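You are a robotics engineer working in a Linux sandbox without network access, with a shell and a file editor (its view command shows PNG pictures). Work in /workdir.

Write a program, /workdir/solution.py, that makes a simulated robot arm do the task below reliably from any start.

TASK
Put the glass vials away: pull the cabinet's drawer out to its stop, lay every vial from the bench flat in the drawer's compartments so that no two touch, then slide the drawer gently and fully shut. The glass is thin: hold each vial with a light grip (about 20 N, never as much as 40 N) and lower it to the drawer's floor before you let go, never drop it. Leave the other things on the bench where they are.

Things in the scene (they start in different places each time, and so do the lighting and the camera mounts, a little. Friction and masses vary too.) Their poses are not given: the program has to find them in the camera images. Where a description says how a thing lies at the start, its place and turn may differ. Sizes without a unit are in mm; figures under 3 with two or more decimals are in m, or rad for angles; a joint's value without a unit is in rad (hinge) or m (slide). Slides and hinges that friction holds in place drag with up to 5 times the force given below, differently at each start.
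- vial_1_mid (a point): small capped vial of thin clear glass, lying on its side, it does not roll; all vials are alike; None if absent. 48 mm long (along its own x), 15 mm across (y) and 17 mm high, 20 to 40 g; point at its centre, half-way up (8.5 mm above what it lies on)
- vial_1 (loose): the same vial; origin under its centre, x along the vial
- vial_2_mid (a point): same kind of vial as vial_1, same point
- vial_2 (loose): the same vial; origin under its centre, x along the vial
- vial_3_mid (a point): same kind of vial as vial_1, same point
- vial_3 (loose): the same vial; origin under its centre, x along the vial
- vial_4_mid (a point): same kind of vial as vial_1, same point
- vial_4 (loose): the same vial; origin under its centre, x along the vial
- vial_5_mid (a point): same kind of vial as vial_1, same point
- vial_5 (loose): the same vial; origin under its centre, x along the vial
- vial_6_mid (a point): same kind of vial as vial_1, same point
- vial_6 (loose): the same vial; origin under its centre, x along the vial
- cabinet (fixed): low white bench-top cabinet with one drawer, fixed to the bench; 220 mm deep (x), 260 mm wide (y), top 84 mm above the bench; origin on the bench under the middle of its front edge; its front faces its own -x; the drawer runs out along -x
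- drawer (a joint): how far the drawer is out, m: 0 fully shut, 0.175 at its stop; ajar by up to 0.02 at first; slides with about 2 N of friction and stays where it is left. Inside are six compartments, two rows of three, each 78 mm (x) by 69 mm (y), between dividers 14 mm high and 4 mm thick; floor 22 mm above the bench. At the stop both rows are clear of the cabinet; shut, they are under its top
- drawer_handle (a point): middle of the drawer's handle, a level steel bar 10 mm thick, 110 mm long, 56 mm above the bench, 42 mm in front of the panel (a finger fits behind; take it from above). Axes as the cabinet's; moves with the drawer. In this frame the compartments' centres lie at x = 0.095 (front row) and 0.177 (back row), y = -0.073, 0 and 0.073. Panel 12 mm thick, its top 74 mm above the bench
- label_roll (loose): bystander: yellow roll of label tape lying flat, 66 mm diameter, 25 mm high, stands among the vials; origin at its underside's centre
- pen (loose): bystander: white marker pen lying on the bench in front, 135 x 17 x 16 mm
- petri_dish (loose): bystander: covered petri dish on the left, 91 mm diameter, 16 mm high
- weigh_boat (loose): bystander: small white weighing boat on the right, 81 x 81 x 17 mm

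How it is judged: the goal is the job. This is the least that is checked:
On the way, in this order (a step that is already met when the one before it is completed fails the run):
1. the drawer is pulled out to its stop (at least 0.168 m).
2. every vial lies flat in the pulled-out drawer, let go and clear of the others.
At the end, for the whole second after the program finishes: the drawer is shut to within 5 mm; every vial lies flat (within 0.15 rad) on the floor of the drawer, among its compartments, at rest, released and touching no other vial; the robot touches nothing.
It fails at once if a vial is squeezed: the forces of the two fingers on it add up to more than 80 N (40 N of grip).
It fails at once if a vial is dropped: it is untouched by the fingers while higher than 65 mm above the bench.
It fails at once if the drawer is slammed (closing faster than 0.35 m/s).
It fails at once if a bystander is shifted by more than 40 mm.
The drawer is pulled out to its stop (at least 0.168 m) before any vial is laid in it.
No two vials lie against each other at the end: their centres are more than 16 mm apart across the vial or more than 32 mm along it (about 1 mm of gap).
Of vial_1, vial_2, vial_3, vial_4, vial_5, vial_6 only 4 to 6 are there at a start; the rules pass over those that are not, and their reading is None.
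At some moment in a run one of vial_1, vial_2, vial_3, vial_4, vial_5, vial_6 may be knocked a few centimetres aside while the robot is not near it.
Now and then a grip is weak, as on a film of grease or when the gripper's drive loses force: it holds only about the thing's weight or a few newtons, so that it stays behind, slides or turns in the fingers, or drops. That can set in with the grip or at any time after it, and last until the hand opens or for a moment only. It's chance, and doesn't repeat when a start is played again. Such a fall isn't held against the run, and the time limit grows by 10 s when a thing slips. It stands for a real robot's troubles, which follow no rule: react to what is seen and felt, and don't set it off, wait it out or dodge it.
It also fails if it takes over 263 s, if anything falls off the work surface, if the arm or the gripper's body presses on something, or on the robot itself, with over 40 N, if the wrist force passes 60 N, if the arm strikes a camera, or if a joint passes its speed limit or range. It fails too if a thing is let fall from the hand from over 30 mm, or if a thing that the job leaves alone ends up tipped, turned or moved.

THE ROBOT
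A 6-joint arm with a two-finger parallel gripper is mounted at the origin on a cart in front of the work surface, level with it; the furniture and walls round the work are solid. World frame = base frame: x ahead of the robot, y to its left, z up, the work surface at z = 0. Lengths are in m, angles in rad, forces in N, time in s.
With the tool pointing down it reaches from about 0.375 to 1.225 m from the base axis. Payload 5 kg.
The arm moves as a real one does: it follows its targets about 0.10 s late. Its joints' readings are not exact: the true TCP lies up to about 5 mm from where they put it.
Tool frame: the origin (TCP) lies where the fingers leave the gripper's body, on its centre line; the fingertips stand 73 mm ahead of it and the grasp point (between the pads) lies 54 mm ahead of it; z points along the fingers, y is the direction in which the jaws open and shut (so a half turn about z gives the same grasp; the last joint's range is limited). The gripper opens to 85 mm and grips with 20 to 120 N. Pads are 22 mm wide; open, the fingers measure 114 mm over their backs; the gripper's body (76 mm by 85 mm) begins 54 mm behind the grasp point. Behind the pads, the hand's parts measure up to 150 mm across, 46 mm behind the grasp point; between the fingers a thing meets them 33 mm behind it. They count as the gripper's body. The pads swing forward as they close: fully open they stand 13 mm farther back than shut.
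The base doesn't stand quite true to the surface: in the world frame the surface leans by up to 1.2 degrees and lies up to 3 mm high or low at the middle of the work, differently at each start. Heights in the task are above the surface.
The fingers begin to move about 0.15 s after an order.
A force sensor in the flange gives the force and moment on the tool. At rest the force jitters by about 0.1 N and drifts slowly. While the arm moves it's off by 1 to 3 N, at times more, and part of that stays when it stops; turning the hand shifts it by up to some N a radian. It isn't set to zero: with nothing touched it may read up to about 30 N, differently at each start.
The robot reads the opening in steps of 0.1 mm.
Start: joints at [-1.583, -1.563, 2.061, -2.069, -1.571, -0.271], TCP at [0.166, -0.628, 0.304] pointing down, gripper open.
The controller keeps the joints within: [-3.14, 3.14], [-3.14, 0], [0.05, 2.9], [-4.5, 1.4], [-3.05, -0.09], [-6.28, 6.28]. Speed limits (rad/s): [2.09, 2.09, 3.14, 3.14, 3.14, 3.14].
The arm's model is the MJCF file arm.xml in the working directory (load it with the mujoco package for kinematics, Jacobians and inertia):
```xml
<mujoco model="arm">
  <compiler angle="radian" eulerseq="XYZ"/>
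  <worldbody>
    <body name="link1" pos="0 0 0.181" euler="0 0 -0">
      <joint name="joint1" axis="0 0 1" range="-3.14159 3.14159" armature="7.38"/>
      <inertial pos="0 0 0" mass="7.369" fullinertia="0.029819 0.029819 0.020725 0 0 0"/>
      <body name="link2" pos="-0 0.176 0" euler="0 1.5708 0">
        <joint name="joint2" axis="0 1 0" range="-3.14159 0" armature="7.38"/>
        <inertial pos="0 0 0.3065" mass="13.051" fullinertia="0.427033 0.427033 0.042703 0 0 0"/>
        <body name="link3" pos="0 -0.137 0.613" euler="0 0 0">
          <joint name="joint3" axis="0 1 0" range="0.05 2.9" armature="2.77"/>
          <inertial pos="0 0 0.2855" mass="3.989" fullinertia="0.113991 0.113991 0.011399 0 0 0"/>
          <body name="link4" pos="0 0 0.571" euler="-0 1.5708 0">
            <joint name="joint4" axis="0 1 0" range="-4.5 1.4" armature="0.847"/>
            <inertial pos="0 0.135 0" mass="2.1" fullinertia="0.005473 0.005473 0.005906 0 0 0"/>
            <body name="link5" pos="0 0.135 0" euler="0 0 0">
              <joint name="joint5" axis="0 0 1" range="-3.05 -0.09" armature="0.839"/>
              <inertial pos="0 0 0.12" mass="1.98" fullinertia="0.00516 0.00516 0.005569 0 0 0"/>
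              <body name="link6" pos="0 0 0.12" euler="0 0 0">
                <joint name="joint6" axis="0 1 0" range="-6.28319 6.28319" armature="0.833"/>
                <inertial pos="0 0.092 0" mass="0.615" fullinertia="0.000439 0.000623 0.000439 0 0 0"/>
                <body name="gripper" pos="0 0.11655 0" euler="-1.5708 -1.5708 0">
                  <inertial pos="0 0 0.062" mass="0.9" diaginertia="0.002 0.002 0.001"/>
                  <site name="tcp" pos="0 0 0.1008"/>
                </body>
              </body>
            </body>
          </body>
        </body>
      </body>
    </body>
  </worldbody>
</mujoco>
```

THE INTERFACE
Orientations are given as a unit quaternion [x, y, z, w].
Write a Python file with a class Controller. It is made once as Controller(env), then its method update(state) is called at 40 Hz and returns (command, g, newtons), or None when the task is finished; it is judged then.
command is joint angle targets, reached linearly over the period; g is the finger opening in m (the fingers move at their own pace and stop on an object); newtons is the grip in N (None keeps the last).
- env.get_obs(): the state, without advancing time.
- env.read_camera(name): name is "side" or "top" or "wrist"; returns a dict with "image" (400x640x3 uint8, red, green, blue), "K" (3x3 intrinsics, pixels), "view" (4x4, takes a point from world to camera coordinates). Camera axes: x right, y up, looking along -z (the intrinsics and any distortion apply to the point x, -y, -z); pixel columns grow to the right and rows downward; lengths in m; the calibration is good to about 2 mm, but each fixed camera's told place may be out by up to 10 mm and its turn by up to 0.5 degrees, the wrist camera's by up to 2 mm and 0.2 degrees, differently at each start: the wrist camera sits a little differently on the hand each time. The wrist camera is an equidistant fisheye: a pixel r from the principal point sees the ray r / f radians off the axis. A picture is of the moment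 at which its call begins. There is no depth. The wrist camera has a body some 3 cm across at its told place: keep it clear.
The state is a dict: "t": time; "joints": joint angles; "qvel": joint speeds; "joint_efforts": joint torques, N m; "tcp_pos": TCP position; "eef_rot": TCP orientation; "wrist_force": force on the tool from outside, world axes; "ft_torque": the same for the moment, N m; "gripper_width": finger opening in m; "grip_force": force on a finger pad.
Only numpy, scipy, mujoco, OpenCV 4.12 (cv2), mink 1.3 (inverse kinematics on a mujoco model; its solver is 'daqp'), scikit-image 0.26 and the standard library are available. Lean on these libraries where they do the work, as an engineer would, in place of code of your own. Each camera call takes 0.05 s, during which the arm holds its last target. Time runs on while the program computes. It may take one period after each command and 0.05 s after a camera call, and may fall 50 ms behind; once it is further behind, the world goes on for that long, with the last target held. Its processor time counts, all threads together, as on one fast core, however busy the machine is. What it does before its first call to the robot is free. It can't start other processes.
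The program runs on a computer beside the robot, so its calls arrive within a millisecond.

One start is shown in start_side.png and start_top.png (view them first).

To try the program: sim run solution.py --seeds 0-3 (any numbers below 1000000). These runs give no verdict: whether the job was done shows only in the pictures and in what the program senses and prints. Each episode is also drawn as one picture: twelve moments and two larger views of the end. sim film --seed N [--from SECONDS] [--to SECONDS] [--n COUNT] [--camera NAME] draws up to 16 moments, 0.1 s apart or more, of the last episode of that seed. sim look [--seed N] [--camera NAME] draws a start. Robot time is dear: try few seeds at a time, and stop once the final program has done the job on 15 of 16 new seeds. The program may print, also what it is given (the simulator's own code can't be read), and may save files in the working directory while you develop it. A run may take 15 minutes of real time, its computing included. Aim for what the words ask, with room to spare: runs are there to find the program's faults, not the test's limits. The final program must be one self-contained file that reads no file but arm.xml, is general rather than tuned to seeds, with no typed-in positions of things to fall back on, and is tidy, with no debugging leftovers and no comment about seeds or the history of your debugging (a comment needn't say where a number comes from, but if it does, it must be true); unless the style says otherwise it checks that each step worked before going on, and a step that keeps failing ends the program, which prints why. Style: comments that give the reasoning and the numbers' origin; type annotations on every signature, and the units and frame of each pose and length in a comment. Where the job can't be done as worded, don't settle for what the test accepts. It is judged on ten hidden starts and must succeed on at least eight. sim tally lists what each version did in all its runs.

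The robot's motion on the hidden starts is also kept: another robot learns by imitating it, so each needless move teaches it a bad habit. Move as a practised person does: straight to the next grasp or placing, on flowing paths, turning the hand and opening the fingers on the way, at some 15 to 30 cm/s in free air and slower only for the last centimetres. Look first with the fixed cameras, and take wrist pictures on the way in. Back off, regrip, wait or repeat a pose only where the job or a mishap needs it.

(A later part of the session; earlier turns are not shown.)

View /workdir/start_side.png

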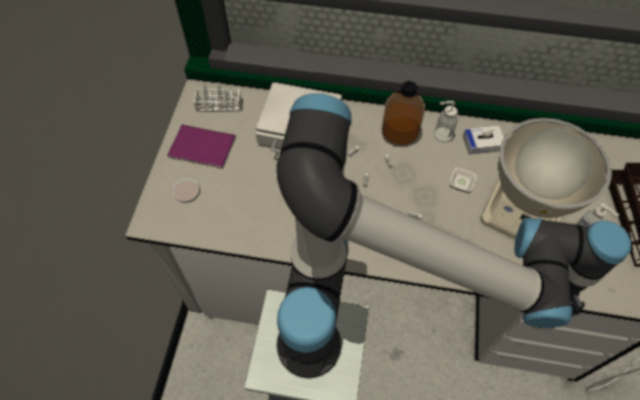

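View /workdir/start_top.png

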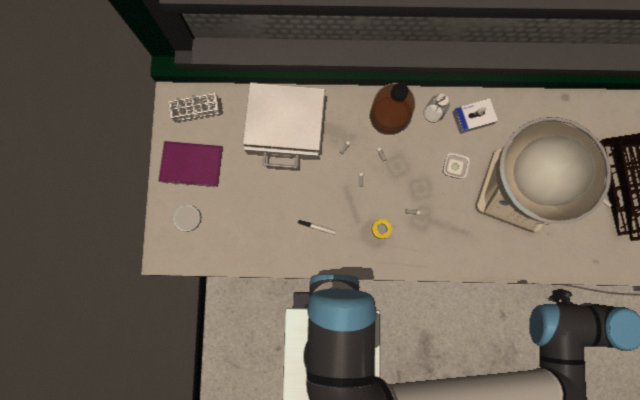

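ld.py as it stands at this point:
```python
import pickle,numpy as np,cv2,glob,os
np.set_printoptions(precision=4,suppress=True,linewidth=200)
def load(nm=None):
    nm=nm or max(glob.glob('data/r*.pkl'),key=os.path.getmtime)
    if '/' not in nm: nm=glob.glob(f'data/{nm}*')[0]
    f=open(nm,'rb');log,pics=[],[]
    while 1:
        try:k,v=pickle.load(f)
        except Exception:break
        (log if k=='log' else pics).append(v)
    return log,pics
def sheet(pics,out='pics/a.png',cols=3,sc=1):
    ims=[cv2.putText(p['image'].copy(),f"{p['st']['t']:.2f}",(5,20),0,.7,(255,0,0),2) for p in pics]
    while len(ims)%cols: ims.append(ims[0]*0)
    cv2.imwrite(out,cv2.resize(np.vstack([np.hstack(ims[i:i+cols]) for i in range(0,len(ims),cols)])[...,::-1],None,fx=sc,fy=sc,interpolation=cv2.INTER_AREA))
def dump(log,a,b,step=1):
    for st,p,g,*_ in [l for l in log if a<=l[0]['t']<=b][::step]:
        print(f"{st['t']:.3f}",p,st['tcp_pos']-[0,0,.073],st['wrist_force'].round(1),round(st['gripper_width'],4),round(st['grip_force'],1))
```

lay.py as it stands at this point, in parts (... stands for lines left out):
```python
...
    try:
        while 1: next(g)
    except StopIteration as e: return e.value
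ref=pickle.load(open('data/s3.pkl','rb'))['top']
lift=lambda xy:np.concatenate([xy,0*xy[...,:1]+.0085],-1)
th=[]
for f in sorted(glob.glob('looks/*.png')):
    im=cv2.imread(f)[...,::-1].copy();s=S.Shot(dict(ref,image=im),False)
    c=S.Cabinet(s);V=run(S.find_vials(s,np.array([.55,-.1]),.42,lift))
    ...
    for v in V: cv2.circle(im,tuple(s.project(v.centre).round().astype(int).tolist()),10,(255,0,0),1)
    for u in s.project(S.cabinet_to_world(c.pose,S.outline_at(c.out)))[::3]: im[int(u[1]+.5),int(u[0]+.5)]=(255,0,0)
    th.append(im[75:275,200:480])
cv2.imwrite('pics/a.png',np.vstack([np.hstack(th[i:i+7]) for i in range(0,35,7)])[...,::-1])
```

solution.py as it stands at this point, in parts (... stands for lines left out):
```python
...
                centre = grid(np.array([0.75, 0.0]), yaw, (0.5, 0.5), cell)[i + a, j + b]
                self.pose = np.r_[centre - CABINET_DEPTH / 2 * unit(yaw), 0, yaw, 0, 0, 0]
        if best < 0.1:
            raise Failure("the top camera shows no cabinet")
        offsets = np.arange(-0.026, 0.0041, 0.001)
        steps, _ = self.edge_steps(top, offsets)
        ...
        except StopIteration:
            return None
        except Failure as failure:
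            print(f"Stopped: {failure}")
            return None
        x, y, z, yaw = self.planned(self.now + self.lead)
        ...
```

```bash
cd /workdir; cp solution.py v1_solution.py; cat > solution.py <<'E'
"""Put the glass vials away in the cabinet's drawer.

The top camera finds the cabinet and the vials; wrist pictures taken on the way in correct each
reach; heights come from touch, because the cameras give no depth and the bench leans.

Units are m, rad, N and s. Frames:
  world    the robot's base frame.
  cabinet  origin on the bench under the middle of the front edge, x into the cabinet, z up.
  drawer   the cabinet frame carried along with the drawer (the same when it is shut).
  hand     origin midway between the shut fingertips, x towards the wrist camera, y along the jaws.
The hand always points down, so its pose is [x, y, z, heading of its x axis] in the world frame.
A "height" is measured from the bench, a "z" in the world frame.
"""
from __future__ import annotations

from collections import deque
from collections.abc import Callable, Generator, Sequence
from dataclasses import dataclass
from typing import Any

import cv2
import mink
import mujoco
import numpy as np
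from scipy.ndimage import maximum_filter1d
from scipy.optimize import least_squares
from scipy.spatial.distance import cdist
from scipy.spatial.transform import Rotation

cv2.setNumThreads(1)  # processor time is charged for all threads together

Array = np.ndarray
Steps = Generator[None, None, Any]  # an activity that yields once per control period
Lift = Callable[[Array], Array]  # world xy -> the world xyz at which a vial's centre would lie

# Sizes from the task description (m).
PERIOD = 0.025  # s
TIP = 0.073  # TCP to the shut fingertips
VIAL_LENGTH, VIAL_WIDTH, VIAL_HEIGHT = 0.048, 0.015, 0.017
CABINET_DEPTH, CABINET_HALF_WIDTH, CABINET_TOP = 0.220, 0.130, 0.084
PANEL_THICKNESS, PANEL_TOP = 0.012, 0.074
HANDLE_HALF_LENGTH, HANDLE_HEIGHT, HANDLE_THICKNESS = 0.055, 0.056, 0.010
TRAVEL, FLOOR, DIVIDER_TOP = 0.175, 0.022, 0.036
COMPARTMENT_HALF = np.array([0.039, 0.0345])
BYSTANDER_TOP = 0.025  # the tallest of them, the label roll
# Measured in wrist pictures (m): the gap behind the shut panel, and the drawer's side walls.
PANEL_GAP, WALL_HALF_WIDTH, WALL_TOP = 0.003, 0.112, 0.058
HANDLE_X = -(PANEL_GAP + PANEL_THICKNESS + 0.042)  # drawer frame
# Compartment centres (drawer frame), left column first: the vials come from the right, so none is
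# carried over one that is already laid.
COMPARTMENTS = np.array([(HANDLE_X + x, y) for y in (0.073, 0, -0.073) for x in (0.177, 0.095)])

GRIP = 20.0  # N, the lightest there is; also ample for the drawer's drag
OPEN, NARROW, WIDE = 0.032, 0.023, 0.062  # openings: across a vial, the same in a tight place, end to end
TIP_HEIGHT = 0.004  # fingertips above what a vial lies on: well below its middle
CARRY = CABINET_TOP + 0.016  # fingertip height in transit
HOVER = 0.060  # fingertip height down to which the hand sinks while it is still being steered
# Contact is stiff, some 130 N/mm by measurement, and the arm runs on for a period or two after a
# touch, so the speed sets the force: about 3 N per mm/s.
CREEP = 0.005  # m/s
UP = np.array([0.0, 0.0, 1.0])
TRIES = 5  # of any one step


class Failure(Exception):
    """A step cannot be done; the message says why."""


class Slipped(Exception):
    """The fingers have closed on nothing where a vial was."""


def unit(angle: float) -> Array:
    return np.array([np.cos(angle), np.sin(angle)])


def to_frame(xy: Array, origin: Array, yaw: float) -> Array:
    """World xy (m) expressed in the level frame at `origin` turned by `yaw` (rad)."""
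    return (xy[..., :2] - origin[:2]) @ np.column_stack([unit(yaw), unit(yaw + np.pi / 2)])


def nearest_turn(angle: float, to: float, period: float) -> float:
    """`angle` plus the whole number of `period`s that brings it closest to `to` (rad)."""
    return to + (angle - to + period / 2) % period - period / 2


def grid(centre: Array, yaw: float, half: Sequence[float], cell: float) -> Array:
    """World xy (m) of a grid about `centre`, its rows advancing along `yaw`; `half` and `cell` in m."""
    u, v = (np.arange(-round(h / cell), round(h / cell) + 1) * cell for h in half)
    return centre[:2] + u[:, None, None] * unit(yaw) + v[None, :, None] * unit(yaw + np.pi / 2)


def turned(image: Array, yaw: float, back: bool = False) -> Array:
    """An image on a grid, resampled on the same grid turned by `yaw` (rad), or the reverse."""
    rows, cols = image.shape
    matrix = cv2.getRotationMatrix2D(((cols - 1) / 2, (rows - 1) / 2), -np.degrees(yaw), 1)
    flags = cv2.INTER_LINEAR | (cv2.WARP_INVERSE_MAP if back else 0)
    return cv2.warpAffine(image, matrix, (cols, rows), flags=flags, borderMode=cv2.BORDER_REPLICATE)


# ---------------------------------------------------------------------------------------- seeing


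class Shot:
    """One picture with its calibration, as the layers that the detectors work on."""

    def __init__(self, raw: dict[str, Any], wrist: bool) -> None:
        self.K, self.view, self.wrist = np.asarray(raw["K"]), np.asarray(raw["view"]), wrist
        self.eye = -self.view[:3, :3].T @ self.view[:3, 3]  # camera position, world
        rgb = raw["image"].astype(np.float32)
        soft = cv2.GaussianBlur(rgb, (0, 0), 0.7)
        # Log brightness, in blue, where white things differ most from the beige bench.
        self.shade = np.log(rgb[..., 2] + 20)
        # Log of blue over red: shadows and stains all but cancel, and glass stands out.
        self.tint = np.log((soft[..., 2] + 3) / (soft[..., 0] + 3))
        # The black fingers, which never reach above row 235 of the wrist picture.
        fingers = ((soft[..., 0] < 30) & wrist).astype(np.uint8)
        fingers[:235] = 0
        self.blind = cv2.dilate(fingers, np.ones((5, 5), np.uint8))

    def project(self, points: Array) -> Array:
        """Pixels (column, row) of world points (m)."""
        p = (points @ self.view[:3, :3].T + self.view[:3, 3]) * [1, -1, -1]
        if self.wrist:  # equidistant fisheye
            radius = np.maximum(np.hypot(p[..., 0], p[..., 1]), 1e-9)
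            scale = np.arctan2(radius, p[..., 2]) / radius
        else:
            scale = 1 / p[..., 2]
        return p[..., :2] * scale[..., None] * self.K[0, 0] + self.K[:2, 2]

    def sample(self, layer: Array, points: Array) -> tuple[Array, Array]:
        """A layer's values at a 2-D array of world points (m), and which of them are out of sight."""
        pixels = self.project(points).astype(np.float32)
        return (cv2.remap(layer, pixels, None, cv2.INTER_LINEAR),
                cv2.remap(self.blind, pixels, None, cv2.INTER_NEAREST, borderValue=1) > 0)

    def ignore(self, corners: Array) -> None:
        """Count what lies behind the convex hull of these world points (m) as out of sight."""
        cv2.fillConvexPoly(self.blind, cv2.convexHull(self.project(corners).round().astype(np.int32)), 1)


class Bench:
    """The bench's plane in the world frame, with its uncertainty: a linear least-squares estimate
    of [z at `middle`, slope along x, slope along y]."""

    def __init__(self, middle: Array) -> None:
        self.middle = middle  # world xy of the middle of the work
        # Prior: 3 mm high or low plus the arm's own 5 mm, and a lean of up to 0.021 rad.
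        self.information = np.diag(np.array([0.0035, 0.012, 0.012]) ** -2)
        self.evidence = np.zeros(3)
        self.plane = np.zeros(3)

    def row(self, xy: Array) -> Array:
        """The coefficients that give the plane's z at world `xy`."""
        return np.r_[1, xy[:2] - self.middle]

    def learn(self, row: Array, value: float, sigma: float) -> None:
        """Take in the measurement row . plane = value, with standard deviation `sigma`."""
        self.information += np.outer(row, row) / sigma**2
        self.evidence += row * value / sigma**2
        self.plane = np.linalg.solve(self.information, self.evidence)

    def doubt(self, row: Array) -> float:
        """Standard deviation of row . plane (m), with 0.4 mm for the arm's local errors."""
        return float(np.sqrt(row @ np.linalg.solve(self.information, row) + 0.0004**2))

    def z(self, xy: Array) -> Array:
        return self.plane[0] + (xy[..., :2] - self.middle) @ self.plane[1:]

    def above(self, xy: Array, height: float) -> Array:
        """World points `height` (m) above the bench at world `xy`."""
        return np.concatenate([xy[..., :2], (self.z(xy) + height)[..., None]], axis=-1)


def bright_edges() -> tuple[Array, Array, Array]:
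    """Points (cabinet frame, drawer shut) round the bright tops of the cabinet and the panel, the
    direction in which the bright side lies, and whether each point moves with the drawer."""
    depth, half, top = CABINET_DEPTH, CABINET_HALF_WIDTH, CABINET_TOP
    end, front = half - 0.01, -PANEL_GAP - PANEL_THICKNESS
    edges = [((0, -end, top), (0, end, top), (1, 0, 0), 0),
             ((depth, -end, top), (depth, end, top), (-1, 0, 0), 0),
             ((0.01, -half, top), (depth - 0.01, -half, top), (0, 1, 0), 0),
             ((0.01, half, top), (depth - 0.01, half, top), (0, -1, 0), 0),
             ((front, -end, PANEL_TOP), (front, end, PANEL_TOP), (1, 0, 0), 1),
             ((-PANEL_GAP, -end, PANEL_TOP), (-PANEL_GAP, end, PANEL_TOP), (-1, 0, 0), 1)]
    rows = np.array([[*p, *inward, moves] for a, b, inward, moves in edges for p in np.linspace(a, b, 24)])
    return rows[:, :3], rows[:, 3:6], rows[:, 6] > 0


EDGE, INWARD, ON_DRAWER = bright_edges()


def cabinet_to_world(pose: Array, local: Array) -> Array:
    """World points of cabinet-frame points (m); `pose` as Cabinet.pose, whose slopes are small."""
    x, y, z, yaw, slope_x, slope_y = pose[:6]
    u, v, h = np.moveaxis(local, -1, 0)
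    dx, dy = u * np.cos(yaw) - v * np.sin(yaw), u * np.sin(yaw) + v * np.cos(yaw)
    return np.stack([x + dx - slope_x * h, y + dy - slope_y * h, z + h + slope_x * dx + slope_y * dy], -1)


def edges_at(out: float) -> Array:
    """EDGE with the drawer `out` (m)."""
    return EDGE - np.outer(ON_DRAWER, [out, 0, 0])


class Cabinet:
    """The cabinet and its drawer, located by fitting their bright edges to pictures."""

    # How far each entry of the pose may be from what the top camera says.
    SPREAD = np.array([0.02, 0.02, 0.008, 0.03, 0.012, 0.012, 0.01])

    def __init__(self, top: Shot) -> None:
        """Find the 220 x 260 mm bright rectangle within the arm's reach, facing the robot."""
        cell, middle, half = 0.003, np.array([0.75, 0.0]), (0.5, 0.5)
        xy = grid(middle, 0, half, cell)
        shade, _ = top.sample(top.shade, np.dstack([xy, np.full(xy.shape[:2], CABINET_TOP)]))
        a, b = round(CABINET_DEPTH / 2 / cell), round(CABINET_HALF_WIDTH / cell)
        matches = []
        for yaw in np.arange(-0.4, 0.41, 0.025):
            image = turned(shade, yaw)
            # Steps are clipped so that one hard edge cannot stand in for four.
            along = cv2.blur(cv2.Sobel(image, -1, 0, 1, scale=0.25).clip(-0.15, 0.15), (2 * b, 1))
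            across = cv2.blur(cv2.Sobel(image, -1, 1, 0, scale=0.25).clip(-0.15, 0.15), (1, 2 * a))
            sides = np.stack([along[:-2 * a, b:-b], -along[2 * a:, b:-b],
                              across[a:-a, :-2 * b], -across[a:-a, 2 * b:]])
            score = sides.min(0) + sides.mean(0)
            matches.append((score.max(), yaw, *np.unravel_index(score.argmax(), score.shape)))
        score, yaw, i, j = max(matches)
        if score < 0.08:
            raise Failure("the top camera shows no cabinet")
        # World x, y, z, yaw, the bench's slopes along x and y, and how far the drawer is out.
        self.pose = np.r_[grid(middle, yaw, half, cell)[i, j + b], 0, yaw, 0, 0, 0.01]
        self.align(top, 0.018, 0.012)
        self.prior = self.pose.copy()
        self.views: list[tuple[Shot, Array, Array, Array]] = []

    @property
    def yaw(self) -> float:
        return float(self.pose[3])

    @property
    def out(self) -> float:
        return float(self.pose[6])

    def from_drawer(self, xy: Array) -> Array:
        """World xy of drawer-frame xy (m)."""
        return self.pose[:2] + (xy - [self.out, 0]) @ np.array([unit(self.yaw), unit(self.yaw + np.pi / 2)])

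    def to_drawer(self, xy: Array) -> Array:
        """Drawer-frame xy of world xy (m)."""
        return to_frame(xy, self.pose, self.yaw) + [self.out, 0]

    def edge_steps(self, shot: Shot, offsets: Array) -> tuple[Array, Array]:
        """The rise in brightness at `offsets` (m) inward of each edge point, and those world points."""
        points = cabinet_to_world(self.pose, edges_at(self.out)[:, None] + offsets[:, None] * INWARD[:, None])
        shade, blind = shot.sample(shot.shade, points)
        steps = np.gradient(cv2.GaussianBlur(shade, (7, 1), 1.2), axis=1)
        steps[maximum_filter1d(blind, 7, axis=1)] = 0
        return steps, points

    def align(self, shot: Shot, shift: float, slide: float) -> None:
        """Coarse search, in mm steps: the cabinet up to `shift` aside, the drawer `slide` in or out (m)."""
        n, m = round(shift * 1000), round(slide * 1000)
        steps, _ = self.edge_steps(shot, np.arange(-n - m, n + m + 1) / 1000)
        steps = cv2.blur(steps.clip(0, 0.06), (3, 1))

        def votes(chosen: Array, axis: int) -> Array:
            return steps[chosen & (INWARD[:, axis] > 0)].sum(0) + steps[chosen & (INWARD[:, axis] < 0)].sum(0)[::-1]

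        moves, slides = np.arange(-n, n + 1), np.arange(-m, m + 1)
        along = votes(~ON_DRAWER, 0)[moves + n + m, None] + votes(ON_DRAWER, 0)[moves[:, None] - slides + n + m]
        i, j = np.unravel_index(along.argmax(), along.shape)
        sideways = moves[votes(~ON_DRAWER, 1)[moves + n + m].argmax()]
        self.pose[:2] += (moves[i] * unit(self.yaw) + sideways * unit(self.yaw + np.pi / 2)) / 1000
        self.pose[6] += slides[j] / 1000

    def refine(self, shot: Shot) -> Steps:
        """Fit the whole pose to this wrist picture together with the earlier ones."""
        # The fixed camera's errors (10 mm, and 0.5 degrees at 1.7 m) come to 25 mm.
        self.align(shot, 0.008 if self.views else 0.025, 0.004)
        for reach in (0.006, 0.004):
            offsets = np.arange(-reach, reach + 1e-6, 0.0005)
            steps, points = self.edge_steps(shot, offsets)
            rows, peak = np.arange(len(steps)), steps.argmax(1)
            seen = (steps[rows, peak] > 0.02) & (peak > 0) & (peak < len(offsets) - 1)
            pixels = shot.project(points[rows, peak])
            further = edges_at(self.out) + offsets[peak, None] * INWARD + 0.002 * np.cross(INWARD, UP)
            normals = (shot.project(cabinet_to_world(self.pose, further)) - pixels)[:, ::-1] * [1, -1]
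            views = [*self.views, (shot, seen, pixels, normals / np.linalg.norm(normals, axis=1, keepdims=True))]

            def misfit(pose: Array) -> Array:
                edges = cabinet_to_world(pose, edges_at(pose[6]))
                errors = [((s.project(edges) - p) * n).sum(1)[ok] for s, ok, p, n in views]  # pixels
                return np.concatenate([*errors, (pose - self.prior) / self.SPREAD])

            self.pose = least_squares(misfit, self.pose, loss="soft_l1", f_scale=0.7, x_scale=self.SPREAD,
                                      max_nfev=6).x
            yield
        self.views = views

    def boxes(self, out: float) -> list[tuple[float, float, float, float, float]]:
        """Its parts with the drawer `out`, as (x from, x to, y from, y to, top): cabinet frame, m."""
        half, wall, bar = CABINET_HALF_WIDTH, WALL_HALF_WIDTH, HANDLE_THICKNESS / 2
        back, handle = -out - PANEL_GAP, HANDLE_X - out
        middle = COMPARTMENTS[:, 0].mean() - out
        return [(0, CABINET_DEPTH, -half, half, CABINET_TOP),
                (back - PANEL_THICKNESS, back, -half, half, PANEL_TOP),
                (back, 0, -wall, wall, FLOOR),
                *[(back, 0, y - 0.002, y + 0.002, WALL_TOP) for y in (0.002 - wall, wall - 0.002)],
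                *[(back, 0, y - 0.002, y + 0.002, DIVIDER_TOP) for y in (-0.0365, 0.0365)],
                *[(x - 0.002, x + 0.002, -wall, wall, DIVIDER_TOP) for x in (middle, middle + 0.082)],
                (handle - bar, handle + bar, -HANDLE_HALF_LENGTH, HANDLE_HALF_LENGTH, HANDLE_HEIGHT + bar),
                *[(handle, back, y - bar, y + bar, HANDLE_HEIGHT + bar)
                  for y in (-HANDLE_HALF_LENGTH, HANDLE_HALF_LENGTH)]]

    def obstacles(self, out: float) -> Array:
        """Points (world x, y, height; m) at most 8 mm apart over the tops of its parts."""
        parts = [np.mgrid[x0:x1:1j * (2 + (x1 - x0) // 0.008), y0:y1:1j * (2 + (y1 - y0) // 0.008), top:top:1j]
                 .reshape(3, -1).T for x0, x1, y0, y1, top in self.boxes(out)]
        local = np.vstack(parts)
        return np.c_[self.from_drawer(local[:, :2] + [self.out, 0]), local[:, 2]]

    def hide(self, shot: Shot) -> None:
        """Blank its parts out of a picture, where their edges could pass for vials."""
        for x0, x1, y0, y1, top in self.boxes(self.out):
            bottom = top - 0.011 if top == HANDLE_HEIGHT + HANDLE_THICKNESS / 2 else FLOOR
            corners = np.mgrid[x0 - 0.002:x1 + 0.002:2j, y0 - 0.002:y1 + 0.002:2j, bottom:top:2j].reshape(3, -1).T
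            shot.ignore(cabinet_to_world(self.pose, corners))


@dataclass(eq=False)
class Vial:
    xy: Array  # centre, world, m
    yaw: float  # of its axis, world, rad
    slant: float = np.inf  # tangent of the angle from the vertical at which it was last seen
    contrast: float = 0.0  # against what it lies on, in the layer in which it was found
    in_drawer: bool = False
    tries: int = 0

    def outline(self) -> Array:
        """World xy (m) of points over its footprint."""
        return grid(self.xy, self.yaw, (VIAL_LENGTH / 2, VIAL_WIDTH / 2), 0.008).reshape(-1, 2)


def measure_bar(shot: Shot, layer: Array, xy: Array, yaw: float, lift: Lift) -> Vial | None:
    """Outline the bright bar near world `xy`, lying along `yaw`; None unless it has a vial's size."""
    for _ in range(3):
        points = grid(xy, yaw, (0.036, 0.018), 0.001)
        image, blind = shot.sample(layer, lift(points))
        rim = ~blind
        rim[4:-4, 4:-4] = False
        if not rim.any():
            return None
        ground = np.median(image[rim])
        contrast = np.median(image[20:-20, 14:-14]) - ground
        if contrast <= 0:
            return None
        # Weights saturate at about half the contrast, so the better lit side counts no more.
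        weight = (((image - ground) / contrast - 0.25) / 0.3).clip(0, 1) * ~blind
        _, labels = cv2.connectedComponents((weight > 0).astype(np.uint8), connectivity=4)
        weight *= labels == labels[36, 18]
        if weight.sum() < 100:
            return None
        xy = np.average(points.reshape(-1, 2), axis=0, weights=weight.ravel())
        variance, axes = np.linalg.eigh(np.cov(points.reshape(-1, 2).T, aweights=weight.ravel()))
        yaw = float(np.arctan2(axes[1, 1], axes[0, 1]))
    width, length = np.sqrt(12 * variance)  # of the rectangle with the same moments
    if not (0.038 < length < 0.058 and 0.009 < width < 0.021):
        return None
    # A bar that runs out of sight is placed less surely: rate it like one seen from afar.
    cut_off = cv2.dilate(weight, np.ones((3, 3), np.uint8))[blind].any()
    ray = shot.eye - lift(xy)
    return Vial(xy, yaw, float(np.hypot(*ray[:2]) / ray[2]) + (1.0 if cut_off else 0.0), float(contrast))


def find_bars(shot: Shot, layer: Array, centre: Array, half: float, lift: Lift, faintest: float) -> Steps:
    """All vial-sized bright bars within `half` (m) of world `centre`; returns a list of Vial."""
    xy = grid(centre, 0, (half, half), 0.002)
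    image, blind = shot.sample(layer, lift(xy))
    if blind.all():
        return []
    image[blind] = np.median(image[~blind])
    yaws, scores = np.arange(12) * np.pi / 12, []
    for yaw in yaws:
        # A bar must be brighter all along than every patch beside it and beyond its ends
        # (offsets in 2 mm cells), which rules out edges and the long pen.
        mean = cv2.blur(turned(image, yaw), (5, 9))
        inside = np.min([np.roll(mean, shift, 0) for shift in (-6, 0, 6)], 0)
        around = np.max([np.roll(mean, shift, (0, 1))
                         for shift in ((6, 8), (-6, 8), (6, -8), (-6, -8), (19, 0), (-19, 0))], 0)
        scores.append(turned(inside - around, yaw, back=True))
        if half > 0.15:  # spread a large search over several control periods
            yield
    best = np.max(scores, 0) * ~blind
    peaks = np.argwhere((best == cv2.dilate(best, np.ones((13, 13), np.uint8))) & (best > faintest))
    found: list[Vial] = []
    for count, (i, j) in enumerate(peaks, 1):
        vial = measure_bar(shot, layer, xy[i, j], yaws[np.argmax([s[i, j] for s in scores])], lift)
        if vial and all(np.linalg.norm(vial.xy - other.xy) > 0.012 for other in found):
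            found.append(vial)
        if count % 4 == 0:
            yield
    return found


# ---------------------------------------------------------------------------------------- moving


@dataclass
class Stroke:
    """A straight move at even speed with cosine ramps. Strokes add up, so overlapping ones round
    the corners of a path and a correction blends into a move that is under way."""

    delta: Array  # change of the hand's pose
    start: float  # s
    span: float  # s from the start until it begins to slow
    ramp: float  # s

    @property
    def end(self) -> float:
        return self.start + self.span + self.ramp

    def offset(self, t: float) -> Array:
        def covered(s: float) -> float:
            if s >= self.ramp:
                return s - self.ramp / 2
            return s / 2 - self.ramp / (2 * np.pi) * np.sin(np.pi * s / self.ramp) if s > 0 else 0.0

        return self.delta * (covered(t - self.start) - covered(t - self.start - self.span)) / self.span


class Path:
    """The hand's planned pose (world) over time."""

    def __init__(self, pose: Array) -> None:
        self.origin = pose
        self.strokes: list[Stroke] = []
        self.now = 0.0

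    def at(self, t: float) -> Array:
        return self.origin + sum(s.offset(t) for s in self.strokes)

    @property
    def goal(self) -> Array:
        return self.origin + sum(s.delta for s in self.strokes)

    @property
    def end(self) -> float:
        return max([self.now, *(s.end for s in self.strokes)])

    def add(self, delta: Array, speed: float, ramp: float, start: float = 0.0) -> Stroke:
        """Add a change of pose, at up to `speed` (m/s) and half the wrist's speed limit."""
        self.origin = self.origin + sum(s.delta for s in self.strokes if s.end < self.now)
        span = max(np.linalg.norm(delta[:3]) / speed, abs(delta[3]) / 1.6, ramp)
        stroke = Stroke(delta, max(start, self.now), span, ramp)
        self.strokes = [*(s for s in self.strokes if s.end >= self.now), stroke]
        return stroke

    def brake(self) -> None:
        """Let every stroke slow down from now on, except lifts, which lead away from harm."""
        self.strokes = [s for s in self.strokes if s.start < self.now]
        for s in self.strokes:
            if s.delta[:2].any() or s.delta[2] < 0:
                span = min(s.span, self.now - s.start)
                s.delta, s.span = s.delta * span / s.span, span


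@dataclass
class Grasp:
    xy: Array  # of the hand, world, m
    heading: float  # world, rad
    height: float  # of the fingertips above the bench, m
    opening: float  # m
    clearance: float  # between the hand and the nearest obstacle, m

    @property
    def endwise(self) -> bool:
        return self.opening == WIDE


def clearance(obstacles: Array, xy: Array, heading: float, height: float, opening: float) -> float:
    """Gap (m) between obstacle points (world x, y, height) and the hand with its tips at `height`."""
    rise = obstacles[:, 2] - height
    u, v = np.abs(to_frame(obstacles, xy, heading)).T
    # The hand's half size at each rise above the fingertips: pads, links, body. The ends of these
    # tables are the task's figures; the links between are those of a Robotiq 2F-85, which it resembles.
    along = np.interp(rise, [0.028, 0.036, 0.066, 0.073], [0.011, 0.020, 0.020, 0.038])
    across = opening / 2 + np.interp(rise, [0.036, 0.044, 0.055, 0.095], [0.0145, 0.033, 0.034, 0.052])
    return float(np.maximum(u - along, v - across)[rise > -0.001].min(initial=0.05))


class Controller:
    """Runs the job as one generator, which `update` advances by a control period at a time."""

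    def __init__(self, env: Any) -> None:
        self.env = env
        self.arm = mink.Configuration(mujoco.MjModel.from_xml_path("arm.xml"))
        self.tcp_task = mink.FrameTask("tcp", "site", position_cost=1.0, orientation_cost=1.0)
        self.state = env.get_obs()
        self.arm.update(np.array(self.state["joints"]))
        axes = Rotation.from_quat(self.state["eef_rot"]).as_matrix()
        self.path = Path(np.r_[self.fingertips(), np.arctan2(axes[1, 0], axes[0, 0])])
        self.lead = 0.0  # s by which the command runs ahead of the path
        self.opening = float(self.state["gripper_width"])
        self.held_width = 0.0  # the fingers' opening on the vial in hand, m; 0 with none
        self.forces: deque[Array] = deque(maxlen=12)
        self.todo: list[Vial] = []  # vials still to be put away
        self.stored: list[Vial] = []  # vials lying properly in the drawer; their xy with it open
        self.registered = False  # whether the top camera's offset has been taken out
        self.job = self.run()

    def update(self, state: dict[str, Any]) -> tuple[Array, float, float] | None:
        # The path's clock follows the world's through a camera call, but never jumps further.
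        self.path.now += float(np.clip(state["t"] - self.state["t"], PERIOD, 3 * PERIOD))
        self.state = state
        self.forces.append(np.array(state["wrist_force"]))
        try:
            if state["gripper_width"] < self.held_width - 0.004:
                self.held_width = 0.0
                self.job.throw(Slipped())
            else:
                next(self.job)
        except StopIteration:
            return None
        except Failure as failure:
            print(f"Stopped: {failure}")
            return None
        pose = self.path.at(self.path.now + self.lead)
        c, s = unit(pose[3])
        down = mink.SO3.from_matrix(np.array([[c, s, 0], [s, -c, 0], [0, 0, -1.0]]))
        self.tcp_task.set_target(mink.SE3.from_rotation_and_translation(down, pose[:3] + TIP * UP))
        for _ in range(2):  # Newton steps from the last solution, which is only millimetres away
            self.arm.integrate_inplace(mink.solve_ik(self.arm, [self.tcp_task], 1.0, "daqp", 1e-8), 1.0)
        return self.arm.q.copy(), self.opening, GRIP

    # ------------------------------------------------------------------------------ small skills

    def fingertips(self) -> Array:
        """Where the hand frame's origin is now: world xyz, m."""
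        return self.state["tcp_pos"] + Rotation.from_quat(self.state["eef_rot"]).apply(TIP * UP)

    def until(self, t: float) -> Steps:
        while self.path.now < t:
            yield

    def look(self, camera: str = "wrist") -> Steps:
        """Take a picture; returns a Shot. The arm holds its target for two periods meanwhile, so
        the command before runs one period ahead, and the hand glides through."""
        self.lead = PERIOD
        yield
        self.lead = 0.0
        return Shot(self.env.read_camera(camera), camera == "wrist")

    def travel(self, xy: Array, heading: float, height: float = CARRY) -> float:
        """Plan the way up and across to world `xy` and `heading`; returns the time of arrival."""
        path, start = self.path, self.path.now
        rise = self.bench.z(path.goal) + CARRY - path.goal[2]
        if rise > 0.005:
            # Set off sideways once the fingers are about to clear what stands within their sweep.
            things = self.obstacles(self.cabinet.out)
            near = things[np.linalg.norm(things[:, :2] - path.goal[:2], axis=1) < 0.11, 2]
            clear = self.bench.z(path.goal) + near.max(initial=BYSTANDER_TOP) + 0.008
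            lift = path.add(np.r_[rise * UP, 0], 0.2, 0.35)
            while start < lift.end and path.at(start + 0.1)[2] < clear:
                start += PERIOD
        return path.add(np.r_[self.bench.above(xy, height), heading] - path.goal, 0.27, 0.5, start).end

    def steer(self, xy: Array, heading: float) -> Stroke:
        """Blend a level correction, to world `xy` and `heading`, into the move under way."""
        delta = np.r_[xy, self.path.goal[2], heading] - self.path.goal
        size = np.linalg.norm(delta[:2]) + 0.03 * abs(delta[3])
        return self.path.add(delta, 0.15, float(np.clip(2 * np.sqrt(size), 0.15, 0.4)))

    def sink(self, arrival: float, height: float = HOVER) -> float:
        """Plan the first part of a descent, rounding the corner at `arrival`; returns the time at
        which the rest must begin if it is to follow without a check in speed."""
        drop = self.bench.z(self.path.goal) + height - self.path.goal[2]
        stroke = self.path.add(np.r_[drop * UP, 0], 0.14, 0.3, arrival - 0.25)
        return stroke.end - stroke.ramp

    def feel(self, way: Array, legs: Sequence[tuple[float, float]], start: float = 0.0,
             drawer: bool = False) -> Steps:
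        """Move along the world unit vector `way` until something is met; returns whether it was.

        `legs` are (distance from the path's goal at which the leg ends, speed): m and m/s.
        With the `drawer` in hand the hand gives way sideways, and stops if the fingers are forced open.
        """
        path, ramp, done = self.path, 0.3, 0.0
        for (distance, speed), (_, after) in zip(legs, [*legs[1:], (0.0, 0.0)]):
            length = distance - done - after * ramp / 2  # the next leg covers the rest as it blends in
            if length > 0:
                start = path.add(np.r_[way * length, 0], speed, ramp, start).end - ramp
                done += length
        # The sensor is up to 3 N off in motion: a touch is a sudden rise over the recent readings,
        # or a load well beyond that error (and the drawer's drag, measured at up to 15 N).
        rise, limit = (6.0, 30.0) if drawer else (3.5, 7.0)
        rest, width, end = np.mean(self.forces, 0), self.state["gripper_width"], path.end
        while path.now < end + 0.05:
            yield
            loads = np.array(self.forces) - rest
            against = -loads @ way
            if drawer:
                side = loads[-1] + against[-1] * way
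                # 0.3 mm/s per newton beyond the sensor's error: slow enough for the arm's lag.
                path.origin[:3] += side * max(1 - 2 / np.linalg.norm(side), 0) * 0.0003 * PERIOD
                if abs(self.state["gripper_width"] - width) > 0.005:
                    path.brake()
                    yield from self.until(path.end + 0.1)
                    return False
            slow = path.now > end - legs[-1][0] / legs[-1][1] and np.linalg.norm(path.at(path.now)[:3] - self.fingertips()) < 0.003
            if against[-1] > limit or (slow and against[-1] - np.median(against[:-3]) > rise):
                # Stop where the hand is, not where its lagging target has got to, and check the
                # arm's run-on with one command a millimetre back.
                pose = path.at(path.now)
                pose[:3] += way * ((self.fingertips() - pose[:3]) @ way - 0.001)
                path.origin, path.strokes = pose, []
                yield
                path.origin[:3] += way * 0.0009
                return True
        return False

    def close_fingers(self) -> Steps:
        """Close until the fingers come to rest; returns their opening (m)."""
        self.opening, start = 0.0, self.path.now
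        widths: deque[float] = deque(maxlen=3)
        while self.path.now < start + 0.3 or (np.ptp(widths) > 0.0003 and self.path.now < start + 1.5):
            yield
            widths.append(self.state["gripper_width"])
        return widths[-1]

    def open_fingers(self, opening: float) -> Steps:
        self.opening, self.held_width, start = opening, 0.0, self.path.now
        yield from self.until(start + 0.15)
        while self.state["gripper_width"] < opening - 0.003:
            if self.path.now > start + 2:
                raise Failure("the fingers do not open")
            yield

    # ------------------------------------------------------------------------- knowing the scene

    def on_bench(self, xy: Array) -> Array:
        return self.bench.above(xy, VIAL_HEIGHT / 2)

    def survey(self) -> Steps:
        """Find the cabinet, the vials and whatever else lies on the bench with the top camera."""
        shot = yield from self.look("top")
        self.cabinet = Cabinet(shot)
        self.cabinet.hide(shot)
        self.area = np.array([0.55, -0.1])  # world xy: middle of what the arm reaches on the bench
        self.bench = Bench(self.area)
        self.todo = yield from self.spot_on_bench(shot, self.area, 0.42)
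        if not self.todo:
            raise Failure("the top camera shows no vial")
        # Anything else that differs from the bench by half as much as a vial is in the way.
        xy = grid(self.area, 0, (0.42, 0.42), 0.004)
        tint, blind = shot.sample(shot.tint, self.on_bench(xy))
        odd = np.abs(tint - np.median(tint[~blind])) > max(np.median([v.contrast for v in self.todo]) / 2, 0.03)
        odd = cv2.morphologyEx((odd & ~blind).astype(np.uint8), cv2.MORPH_OPEN, np.ones((2, 2), np.uint8)) > 0
        points = xy[odd]
        points = points[cdist(points, np.vstack([v.outline() for v in self.todo])).min(1) > 0.009]
        self.clutter = np.c_[points, np.full(len(points), BYSTANDER_TOP)]  # world x, y, height

    def spot_on_bench(self, shot: Shot, centre: Array, half: float) -> Steps:
        """Vials on the bench within `half` (m) of world `centre`; returns a list of Vial."""
        found = yield from find_bars(shot, shot.tint, centre, half, self.on_bench, 0.015)
        # Keep those with bare bench about them: bars also turn up on the labels and caps of things.
        whole, blind = shot.sample(shot.tint, self.on_bench(grid(self.area, 0, (0.25, 0.25), 0.01)))
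        vials = []
        for vial in found:
            tint, hidden = shot.sample(shot.tint, self.on_bench(grid(vial.xy, vial.yaw, (0.04, 0.03), 0.004)))
            if (np.abs(tint[~hidden] - np.median(whole[~blind])) < 0.02 + vial.contrast / 3).mean() > 0.5 and vial.contrast < 0.35:
                vials.append(vial)
        return vials

    def register(self, offset: Array) -> None:
        """Shift what the top camera placed by the first `offset` (world xy, m) the wrist camera shows."""
        if not self.registered and np.linalg.norm(offset) < 0.03:
            self.registered = True
            for vial in self.todo:
                vial.xy = vial.xy + offset
            self.clutter[:, :2] += offset
            self.cabinet.prior[:2] += offset
            if not self.cabinet.views:
                self.cabinet.pose[:2] += offset

    def obstacles(self, out: float, but: Vial | None = None) -> Array:
        """All known things but one vial, as points (world x, y, height; m), with the drawer `out`."""
        vials = [np.c_[v.outline(), np.full(len(v.outline()), VIAL_HEIGHT + FLOOR * v.in_drawer)]
                 for v in self.todo + self.stored if v is not but and (out > TRAVEL / 2 or not v.in_drawer)]
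        return np.vstack([self.cabinet.obstacles(out), self.clutter, *vials])

    def plan_grasp(self, vial: Vial, things: Array, endwise: bool) -> Grasp:
        """The plainest grasp that clears `things` by 5 mm, else the one that clears them best."""
        things = things[np.linalg.norm(things[:, :2] - vial.xy, axis=1) < 0.12]
        # Of the two headings take the one with the camera on the robot's side: the tall things
        # stand round the far sides of the work. Near the divide, keep to the present one.
        inward = nearest_turn(np.arctan2(-vial.xy[1], -vial.xy[0]), self.path.goal[3], 2 * np.pi)
        wanted = float(np.clip(self.path.goal[3], inward - 0.25, inward + 0.25))
        options = [(opening, shift, 0.0) for shift in (0, 0.006, -0.006, 0.011, -0.011) for opening in (OPEN, NARROW)]
        if endwise:
            options += [(WIDE, shift, np.pi / 2) for shift in (0, 0.005, -0.005)]
        # A vial that leans on a divider is taken from just above the dividers.
        height = TIP_HEIGHT
        if vial.in_drawer:
            height = FLOOR + TIP_HEIGHT if self.lies_flat(vial) else DIVIDER_TOP + 0.002
        grasps = []
        for opening, shift, turn in options:
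            xy, heading = vial.xy + shift * unit(vial.yaw + turn), nearest_turn(vial.yaw + turn, wanted, np.pi)
            grasps.append(Grasp(xy, heading, height, opening, clearance(things, xy, heading, height, opening)))
        # Endwise only as a last resort, since it has to be followed by a regrip.
        return max(grasps, key=lambda g: min(g.clearance, 0.005) - (0.0035 if g.endwise else 0))

    def lies_flat(self, vial: Vial) -> bool:
        """Whether a vial in the drawer lies inside one compartment, and so on its floor."""
        local = self.cabinet.to_drawer(vial.outline())
        return bool((np.abs(local[:, None] - COMPARTMENTS) < COMPARTMENT_HALF + 0.002).all((0, 2)).any())

    # ------------------------------------------------------------------------------- the drawer

    def handle_xy(self, bias: float) -> Array:
        return self.cabinet.from_drawer(np.array([HANDLE_X - bias, 0]))

    def take_handle(self, bias: float) -> Steps:
        """Grip the handle from above, `bias` (m) further out than it seems; returns whether it is held."""
        cabinet = self.cabinet
        self.opening = OPEN + 0.002  # leaves the back finger 10 mm from the panel, 12 from the bar

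        def heading() -> float:
            return nearest_turn(cabinet.yaw + np.pi / 2, self.path.goal[3], np.pi)

        arrival = self.travel(self.handle_xy(bias), heading())
        if cabinet.views:
            yield from self.until(arrival - 0.4)
            expected = cabinet.out
            cabinet.align((yield from self.look()), 0, 0.04)
            if abs(cabinet.out - expected) < 0.008:  # within the camera's error: trust what was felt
                cabinet.pose[6] = expected
            arrival = max(arrival, self.steer(self.handle_xy(bias), heading()).end)
        else:
            before = cabinet.pose[:2].copy()
            for lead in (0.9, 0.55, 0.2):
                yield from self.until(arrival - lead)
                yield from cabinet.refine((yield from self.look()))
                self.steer(self.handle_xy(bias), heading())
            if cabinet.views[-1][1].sum() < 30:
                raise Failure("the wrist camera does not show the cabinet where the top camera did")
            self.register(cabinet.pose[:2] - before)
            self.bench.learn(self.bench.row(cabinet.pose), cabinet.pose[2], 0.003)
            self.bench.learn(np.array([0, 1, 0]), cabinet.pose[4], 0.012)
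            self.bench.learn(np.array([0, 0, 1]), cabinet.pose[5], 0.008)
        # Fingertips 14 mm below the bar, which puts it near the middle of the pads.
        drop = self.path.goal[2] - self.bench.z(self.path.goal) - (HANDLE_HEIGHT - 0.014)
        if (yield from self.feel(-UP, [(drop, 0.12)], arrival - 0.1)):
            return False
        return abs((yield from self.close_fingers()) - HANDLE_THICKNESS) < 0.004

    def slide_drawer(self, to: float) -> Steps:
        """Move the drawer to an end of its travel, 0 or TRAVEL (m), and feel it arrive there."""
        cabinet, sign = self.cabinet, 1 if to else -1
        for _ in range(TRIES):
            # Erring towards the free side lets the closing fingers slide the drawer, not jam it.
            if (yield from self.take_handle(0.002 * sign if abs(to - cabinet.out) > 0.02 else -0.002 * sign)):
                begin, ahead = self.fingertips(), -sign * unit(cabinet.yaw)
                way = np.r_[ahead, ahead @ self.bench.plane[1:]]
                cabinet.pose[6] += HANDLE_X - cabinet.to_drawer(begin)[0]
                distance = sign * (to - cabinet.out)
                doubt = 0.003 if self.stop_felt else 0.007  # by touch, or by eye
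                stopped = yield from self.feel(way, [(distance - doubt, 0.15), (distance + 0.008, CREEP + 0.001)],
                                               drawer=True)
                end = self.fingertips()
                gaping = max(self.state["gripper_width"] - HANDLE_THICKNESS, 0)
                cabinet.pose[6] += HANDLE_X - cabinet.to_drawer(end)[0] - sign * gaping / 2
                if stopped and sign * (to - cabinet.out) < doubt:
                    if not self.stop_felt and distance > 0.1:
                        # The hand has followed the slide, which runs level with the bench.
                        self.bench.learn(np.r_[0, (end - begin)[:2]], (end - begin)[2], 0.001)
                    # The stop fixes the cabinet's place along its x better than the camera did.
                    cabinet.pose[:2] -= (cabinet.out - to) * unit(cabinet.yaw)
                    cabinet.pose[6], self.stop_felt = to, True
                    yield from self.open_fingers(OPEN)
                    return
            print("The drawer did not get to the end of its travel; taking the handle anew.")
            yield from self.open_fingers(OPEN)
        raise Failure(f"the drawer does not {'open to its stop' if to else 'shut'}")

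    # -------------------------------------------------------------------------------- the vials

    def sight(self, vial: Vial) -> Steps:
        """Look for a vial where it was, or a knock away, and update it; returns whether it was seen."""
        shot = yield from self.look()
        self.cabinet.hide(shot)
        found = yield from self.spot_on_bench(shot, vial.xy, 0.11)
        others = [v.xy for v in self.todo + self.stored if v is not vial]
        found = [f for f in found if all(np.linalg.norm(f.xy - xy) > min(0.03, np.linalg.norm(f.xy - vial.xy)) for xy in others)]
        if not found:
            return False
        seen = min(found, key=lambda f: np.linalg.norm(f.xy - vial.xy))
        if seen.slant > 1.0 and vial.slant < 1.0:
            return False
        self.register(seen.xy - vial.xy)
        vial.xy, vial.yaw, vial.slant = seen.xy, seen.yaw, seen.slant
        return True

    def pick(self, vial: Vial, endwise: bool) -> Steps:
        """Reach for a vial and grip it; returns the Grasp, or None if it has to be planned anew."""
        path, bench = self.path, self.bench
        vial.slant = np.inf
        grasp = self.plan_grasp(vial, self.obstacles(self.cabinet.out, vial), endwise)
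        arrival = self.travel(grasp.xy, grasp.heading)
        go_on = None  # when the descent is to go on, once it has begun
        # Two pictures from afar catch a knock early; the third, from nearly above, sets the grasp.
        # The last two are needed only after a late correction.
        for lead in (1.0, 0.55, 0.1, -0.1, -0.1):
            if lead > 0.1 and arrival - lead < path.now:
                continue
            if lead <= 0.1 and go_on is None and np.isfinite(vial.slant) and grasp.clearance > 0:
                go_on = self.sink(arrival, max(HOVER, grasp.height + 0.04))
            yield from self.until(arrival - lead)
            if not (yield from self.sight(vial)):
                if lead <= 0.1 and vial.slant < 0.6:
                    break
                continue
            grasp = self.plan_grasp(vial, self.obstacles(self.cabinet.out, vial), endwise)
            self.opening = grasp.opening
            correction = self.steer(grasp.xy, grasp.heading)
            if np.linalg.norm(correction.delta[:2]) > 0.008 or abs(correction.delta[3]) > 0.25:
                arrival = max(arrival, correction.end)
            elif lead <= 0.1:
                break
        if not np.isfinite(vial.slant):
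            print("A vial is not where it was; looking for it.")
            yield from self.search(vial)
            return None
        if clearance(self.cabinet.obstacles(self.cabinet.out), grasp.xy, grasp.heading, grasp.height, grasp.opening) < 0:
            return None
        # While the bench's z here is unsure, feel for it; then the grasp's depth is certain.
        floor = FLOOR if vial.in_drawer else 0.0
        doubt = bench.doubt(bench.row(grasp.xy))
        gap = path.goal[2] - bench.z(grasp.xy)  # from the shut fingertips down to the bench
        safe = max(grasp.height, floor + 3 * doubt + 0.001) if grasp.clearance > 0 else floor + BYSTANDER_TOP + 0.003
        final = floor - 0.012 if doubt > 0.0017 and not grasp.endwise else grasp.height
        legs = [(gap - safe, 0.14), (gap - final, CREEP + 0.001)] if safe > final else [(gap - final, 0.14)]
        if (yield from self.feel(-UP, legs, go_on or arrival - 0.1)):
            # Part-open fingertips stand a little behind shut ones: 13 mm at 85 mm, as the square.
            felt = self.fingertips()[2] + 0.013 * (grasp.opening / 0.085) ** 3 - floor
            if felt - bench.z(grasp.xy) > max(3.5 * doubt, 0.005):
                print("The fingers met something on the way down; looking again.")
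                return None
            bench.learn(bench.row(grasp.xy), felt, 0.0005)
            path.add(np.r_[(bench.z(grasp.xy) + grasp.height - path.goal[2]) * UP, 0], 0.03, 0.1)
            yield from self.until(path.now + 0.05)
        width = yield from self.close_fingers()
        if abs(width - (VIAL_LENGTH if grasp.endwise else VIAL_WIDTH)) > 0.004 or self.state["grip_force"] < GRIP / 2:
            print("No proper grip on the vial; taking it anew.")
            yield from self.open_fingers(grasp.opening)
            return None
        self.held_width = width
        return grasp

    def lay(self, vial: Vial, grasp: Grasp, xy: Array, heading: float, floor: float) -> Steps:
        """Carry the held vial to world `xy`, lower it on to what lies `floor` (m) above the bench
        and let go; returns whether it touched down where a level vial should."""
        path, bench = self.path, self.bench
        source, source_z = grasp.xy, self.fingertips()[2] - (FLOOR if vial.in_drawer else 0.0)
        along, across = to_frame(vial.xy, grasp.xy, grasp.heading)  # the vial's centre, hand frame
        target = xy - along * unit(heading) - across * unit(heading + np.pi / 2)
        arrival = self.travel(target, heading)
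        go_on = self.sink(arrival)
        yield from self.until(arrival - 0.1)
        yield from self.look()
        # Only the lean between here and there matters: the depth of the grasp cancels.
        row = bench.row(target) - bench.row(source)
        doubt = bench.doubt(row)
        expected = source_z + row @ bench.plane + floor
        gap = path.goal[2] - expected
        touched = yield from self.feel(-UP, [(gap - 3 * doubt - 0.008, 0.14), (gap - 2.5 * doubt, 0.014),
                                             (gap + 0.025, CREEP)], go_on)
        if not touched:
            raise Failure("nothing was felt under the vial")
        error = self.fingertips()[2] - expected
        level = abs(error) < 3 * doubt + 0.001 and not vial.in_drawer
        if level:
            bench.learn(row, row @ bench.plane + error, 0.0005)
        yield from self.open_fingers(grasp.opening if grasp.endwise else NARROW)
        vial.xy, vial.yaw, vial.in_drawer = xy, vial.yaw + heading - grasp.heading, floor > 0
        return level

    def free_compartment(self, vial: Vial) -> Array:
        """World xy (m) of the first compartment that no other vial lies in or reaches into."""
        others = [self.cabinet.to_drawer(v.outline()) for v in self.todo + self.stored if v.in_drawer and v is not vial]
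        for centre in COMPARTMENTS:
            if not any((np.abs(points - centre) < COMPARTMENT_HALF).all(1).any() for points in others):
                return self.cabinet.from_drawer(centre)
        raise Failure("no compartment is free")

    def free_spot(self, vial: Vial, heading: float) -> Array:
        """The nearest world xy (m) on the bench with room for the hand all round, the drawer open."""
        things = self.obstacles(TRAVEL, vial)
        spots = grid(vial.xy, 0, (0.2, 0.2), 0.015).reshape(-1, 2)
        spots = spots[np.linalg.norm(spots, axis=1) > 0.42]  # within reach
        tall = things[:, 2] > BYSTANDER_TOP
        roomy = (cKDTree(things[tall, :2]).query(spots)[0] > 0.07) & (cKDTree(things[~tall, :2]).query(spots)[0] > 0.05)
        if not roomy.any():
            raise Failure("there is no room on the bench to set a vial aside")
        return min(spots[roomy], key=lambda spot: np.linalg.norm(spot - vial.xy))

    def move(self, vial: Vial, aside: bool) -> Steps:
        """One try at laying a vial in the drawer, or at setting it `aside` on the bench."""
        vial.tries += 1
        if vial.tries > TRIES + 1:
            raise Failure("a vial could not be put away in several tries")
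        grasp = yield from self.pick(vial, endwise=True)
        if grasp is None:
            return
        try:
            if aside or grasp.endwise:
                yield from self.lay(vial, grasp, self.free_spot(vial, grasp.heading), grasp.heading, 0.0)
                return
            # Jaws across the drawer: along it, the hand's links would meet the panel or the cabinet.
            heading = nearest_turn(self.cabinet.yaw + np.pi, grasp.heading, 2 * np.pi)
            if (yield from self.lay(vial, grasp, self.free_compartment(vial), heading, FLOOR)):
                self.todo.remove(vial)
                self.stored.append(vial)
            else:
                print("The vial did not touch down as expected; checking how it lies.")
                yield from self.search(vial)
        except Slipped:
            print("The vial slipped out of the fingers; looking for it.")
            vial.xy = self.fingertips()[:2]
            self.path.brake()
            yield from self.search(vial)

    def search(self, vial: Vial) -> Steps:
        raise Failure("search")
        yield

    def hemmed_in(self, vial: Vial) -> bool:
        """Whether the open drawer or the cabinet leaves the hand no room to grip a vial across."""
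        return not vial.in_drawer and self.plan_grasp(vial, self.cabinet.obstacles(TRAVEL), False).clearance < 0.004

    def effort(self, vial: Vial) -> tuple[bool, float]:
        """Sort key: vials with room about them first, then the quickest to reach."""
        grasp = self.plan_grasp(vial, self.obstacles(self.cabinet.out, vial), False)
        goal = self.path.goal
        return grasp.clearance < 0.002, max(np.linalg.norm(grasp.xy - goal[:2]) / 0.27, abs(grasp.heading - goal[3]) / 1.6)

    def run(self) -> Steps:
        self.stop_felt = False
        yield from self.survey()
        cabinet = self.cabinet
        while self.todo:
            hemmed = [v for v in self.todo if self.hemmed_in(v)]
            ready = [v for v in self.todo if v not in hemmed]
            movable = [v for v in hemmed if self.plan_grasp(v, cabinet.obstacles(cabinet.out), True).clearance > 0]
            if movable:
                yield from self.move(min(movable, key=self.effort), aside=True)
            elif cabinet.out != 0 and any(self.plan_grasp(v, cabinet.obstacles(0), True).clearance > 0 for v in hemmed):
                yield from self.slide_drawer(0.0)
            elif not ready:
                raise Failure("a vial lies too close to the cabinet for the hand to take it")
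            elif cabinet.out != TRAVEL:
                yield from self.slide_drawer(TRAVEL)
            else:
                yield from self.move(min(ready, key=self.effort), aside=False)
        yield from self.slide_drawer(0.0)
        self.path.add(np.r_[0.07 * UP, 0], 0.2, 0.35)
        yield from self.until(self.path.end + 0.1)
        print(f"Done: {len(self.stored)} vials are in the drawer, and it is shut.")
E
sed -i 's/^from scipy.spatial.distance import cdist/from scipy.spatial import cKDTree\nfrom scipy.spatial.distance import cdist/' solution.py
cat > lay.py <<'E'
from ld import *
import solution as S, sys,time
def run(g):
    try:
        while 1: next(g)
    except StopIteration as e: return e.value
d=pickle.load(open('data/s3.pkl','rb'));ref=d['top']
class Env:
    def get_obs(s): return d['obs']
    def read_camera(s,n): return dict(ref,image=im)
th=[]
for f in sorted(glob.glob('looks/*.png')):
    im=cv2.imread(f)[...,::-1].copy();s=S.Shot(dict(ref,image=im),False)
    C=S.Controller(Env());t=time.time();run(C.survey());t=time.time()-t;c=C.cabinet;V=C.todo
    t1=time.time();H=[v for v in V if C.hemmed_in(v)];t1=time.time()-t1
    hh=[(c.to_drawer(v.xy).round(3).tolist(),round(C.plan_grasp(v,c.obstacles(c.out),True).clearance,3),C.plan_grasp(v,c.obstacles(c.out),True).endwise) for v in H]
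    print(f[6:9],c.pose[[0,1,3,6]],len(V),round(t,2),round(t1,3),'contrast',round(min(v.contrast for v in V),2),'clr',round(min(C.plan_grasp(v,C.obstacles(c.out,v),False).clearance for v in V),3),hh)
    for v in V: cv2.circle(im,tuple(s.project(C.on_bench(v.xy)).round().astype(int).tolist()),10,(255,0,0),1)
    for v in H: cv2.circle(im,tuple(s.project(C.on_bench(C.free_spot(v,0))).round().astype(int).tolist()),4,(0,255,0),1)
    for u in s.project(C.on_bench(C.clutter[:,:2]))[::2]: im[int(u[1]+.5),int(u[0]+.5)]=(0,0,255)
    for u in s.project(S.cabinet_to_world(c.pose,S.edges_at(c.out)))[::3]: im[int(u[1]+.5),int(u[0]+.5)]=(255,0,0)
    th.append(im[75:275,200:480])
cv2.imwrite('pics/a.png',np.vstack([np.hstack(th[i:i+7]) for i in range(0,35,7)])[...,::-1])
E
python lay.py
```

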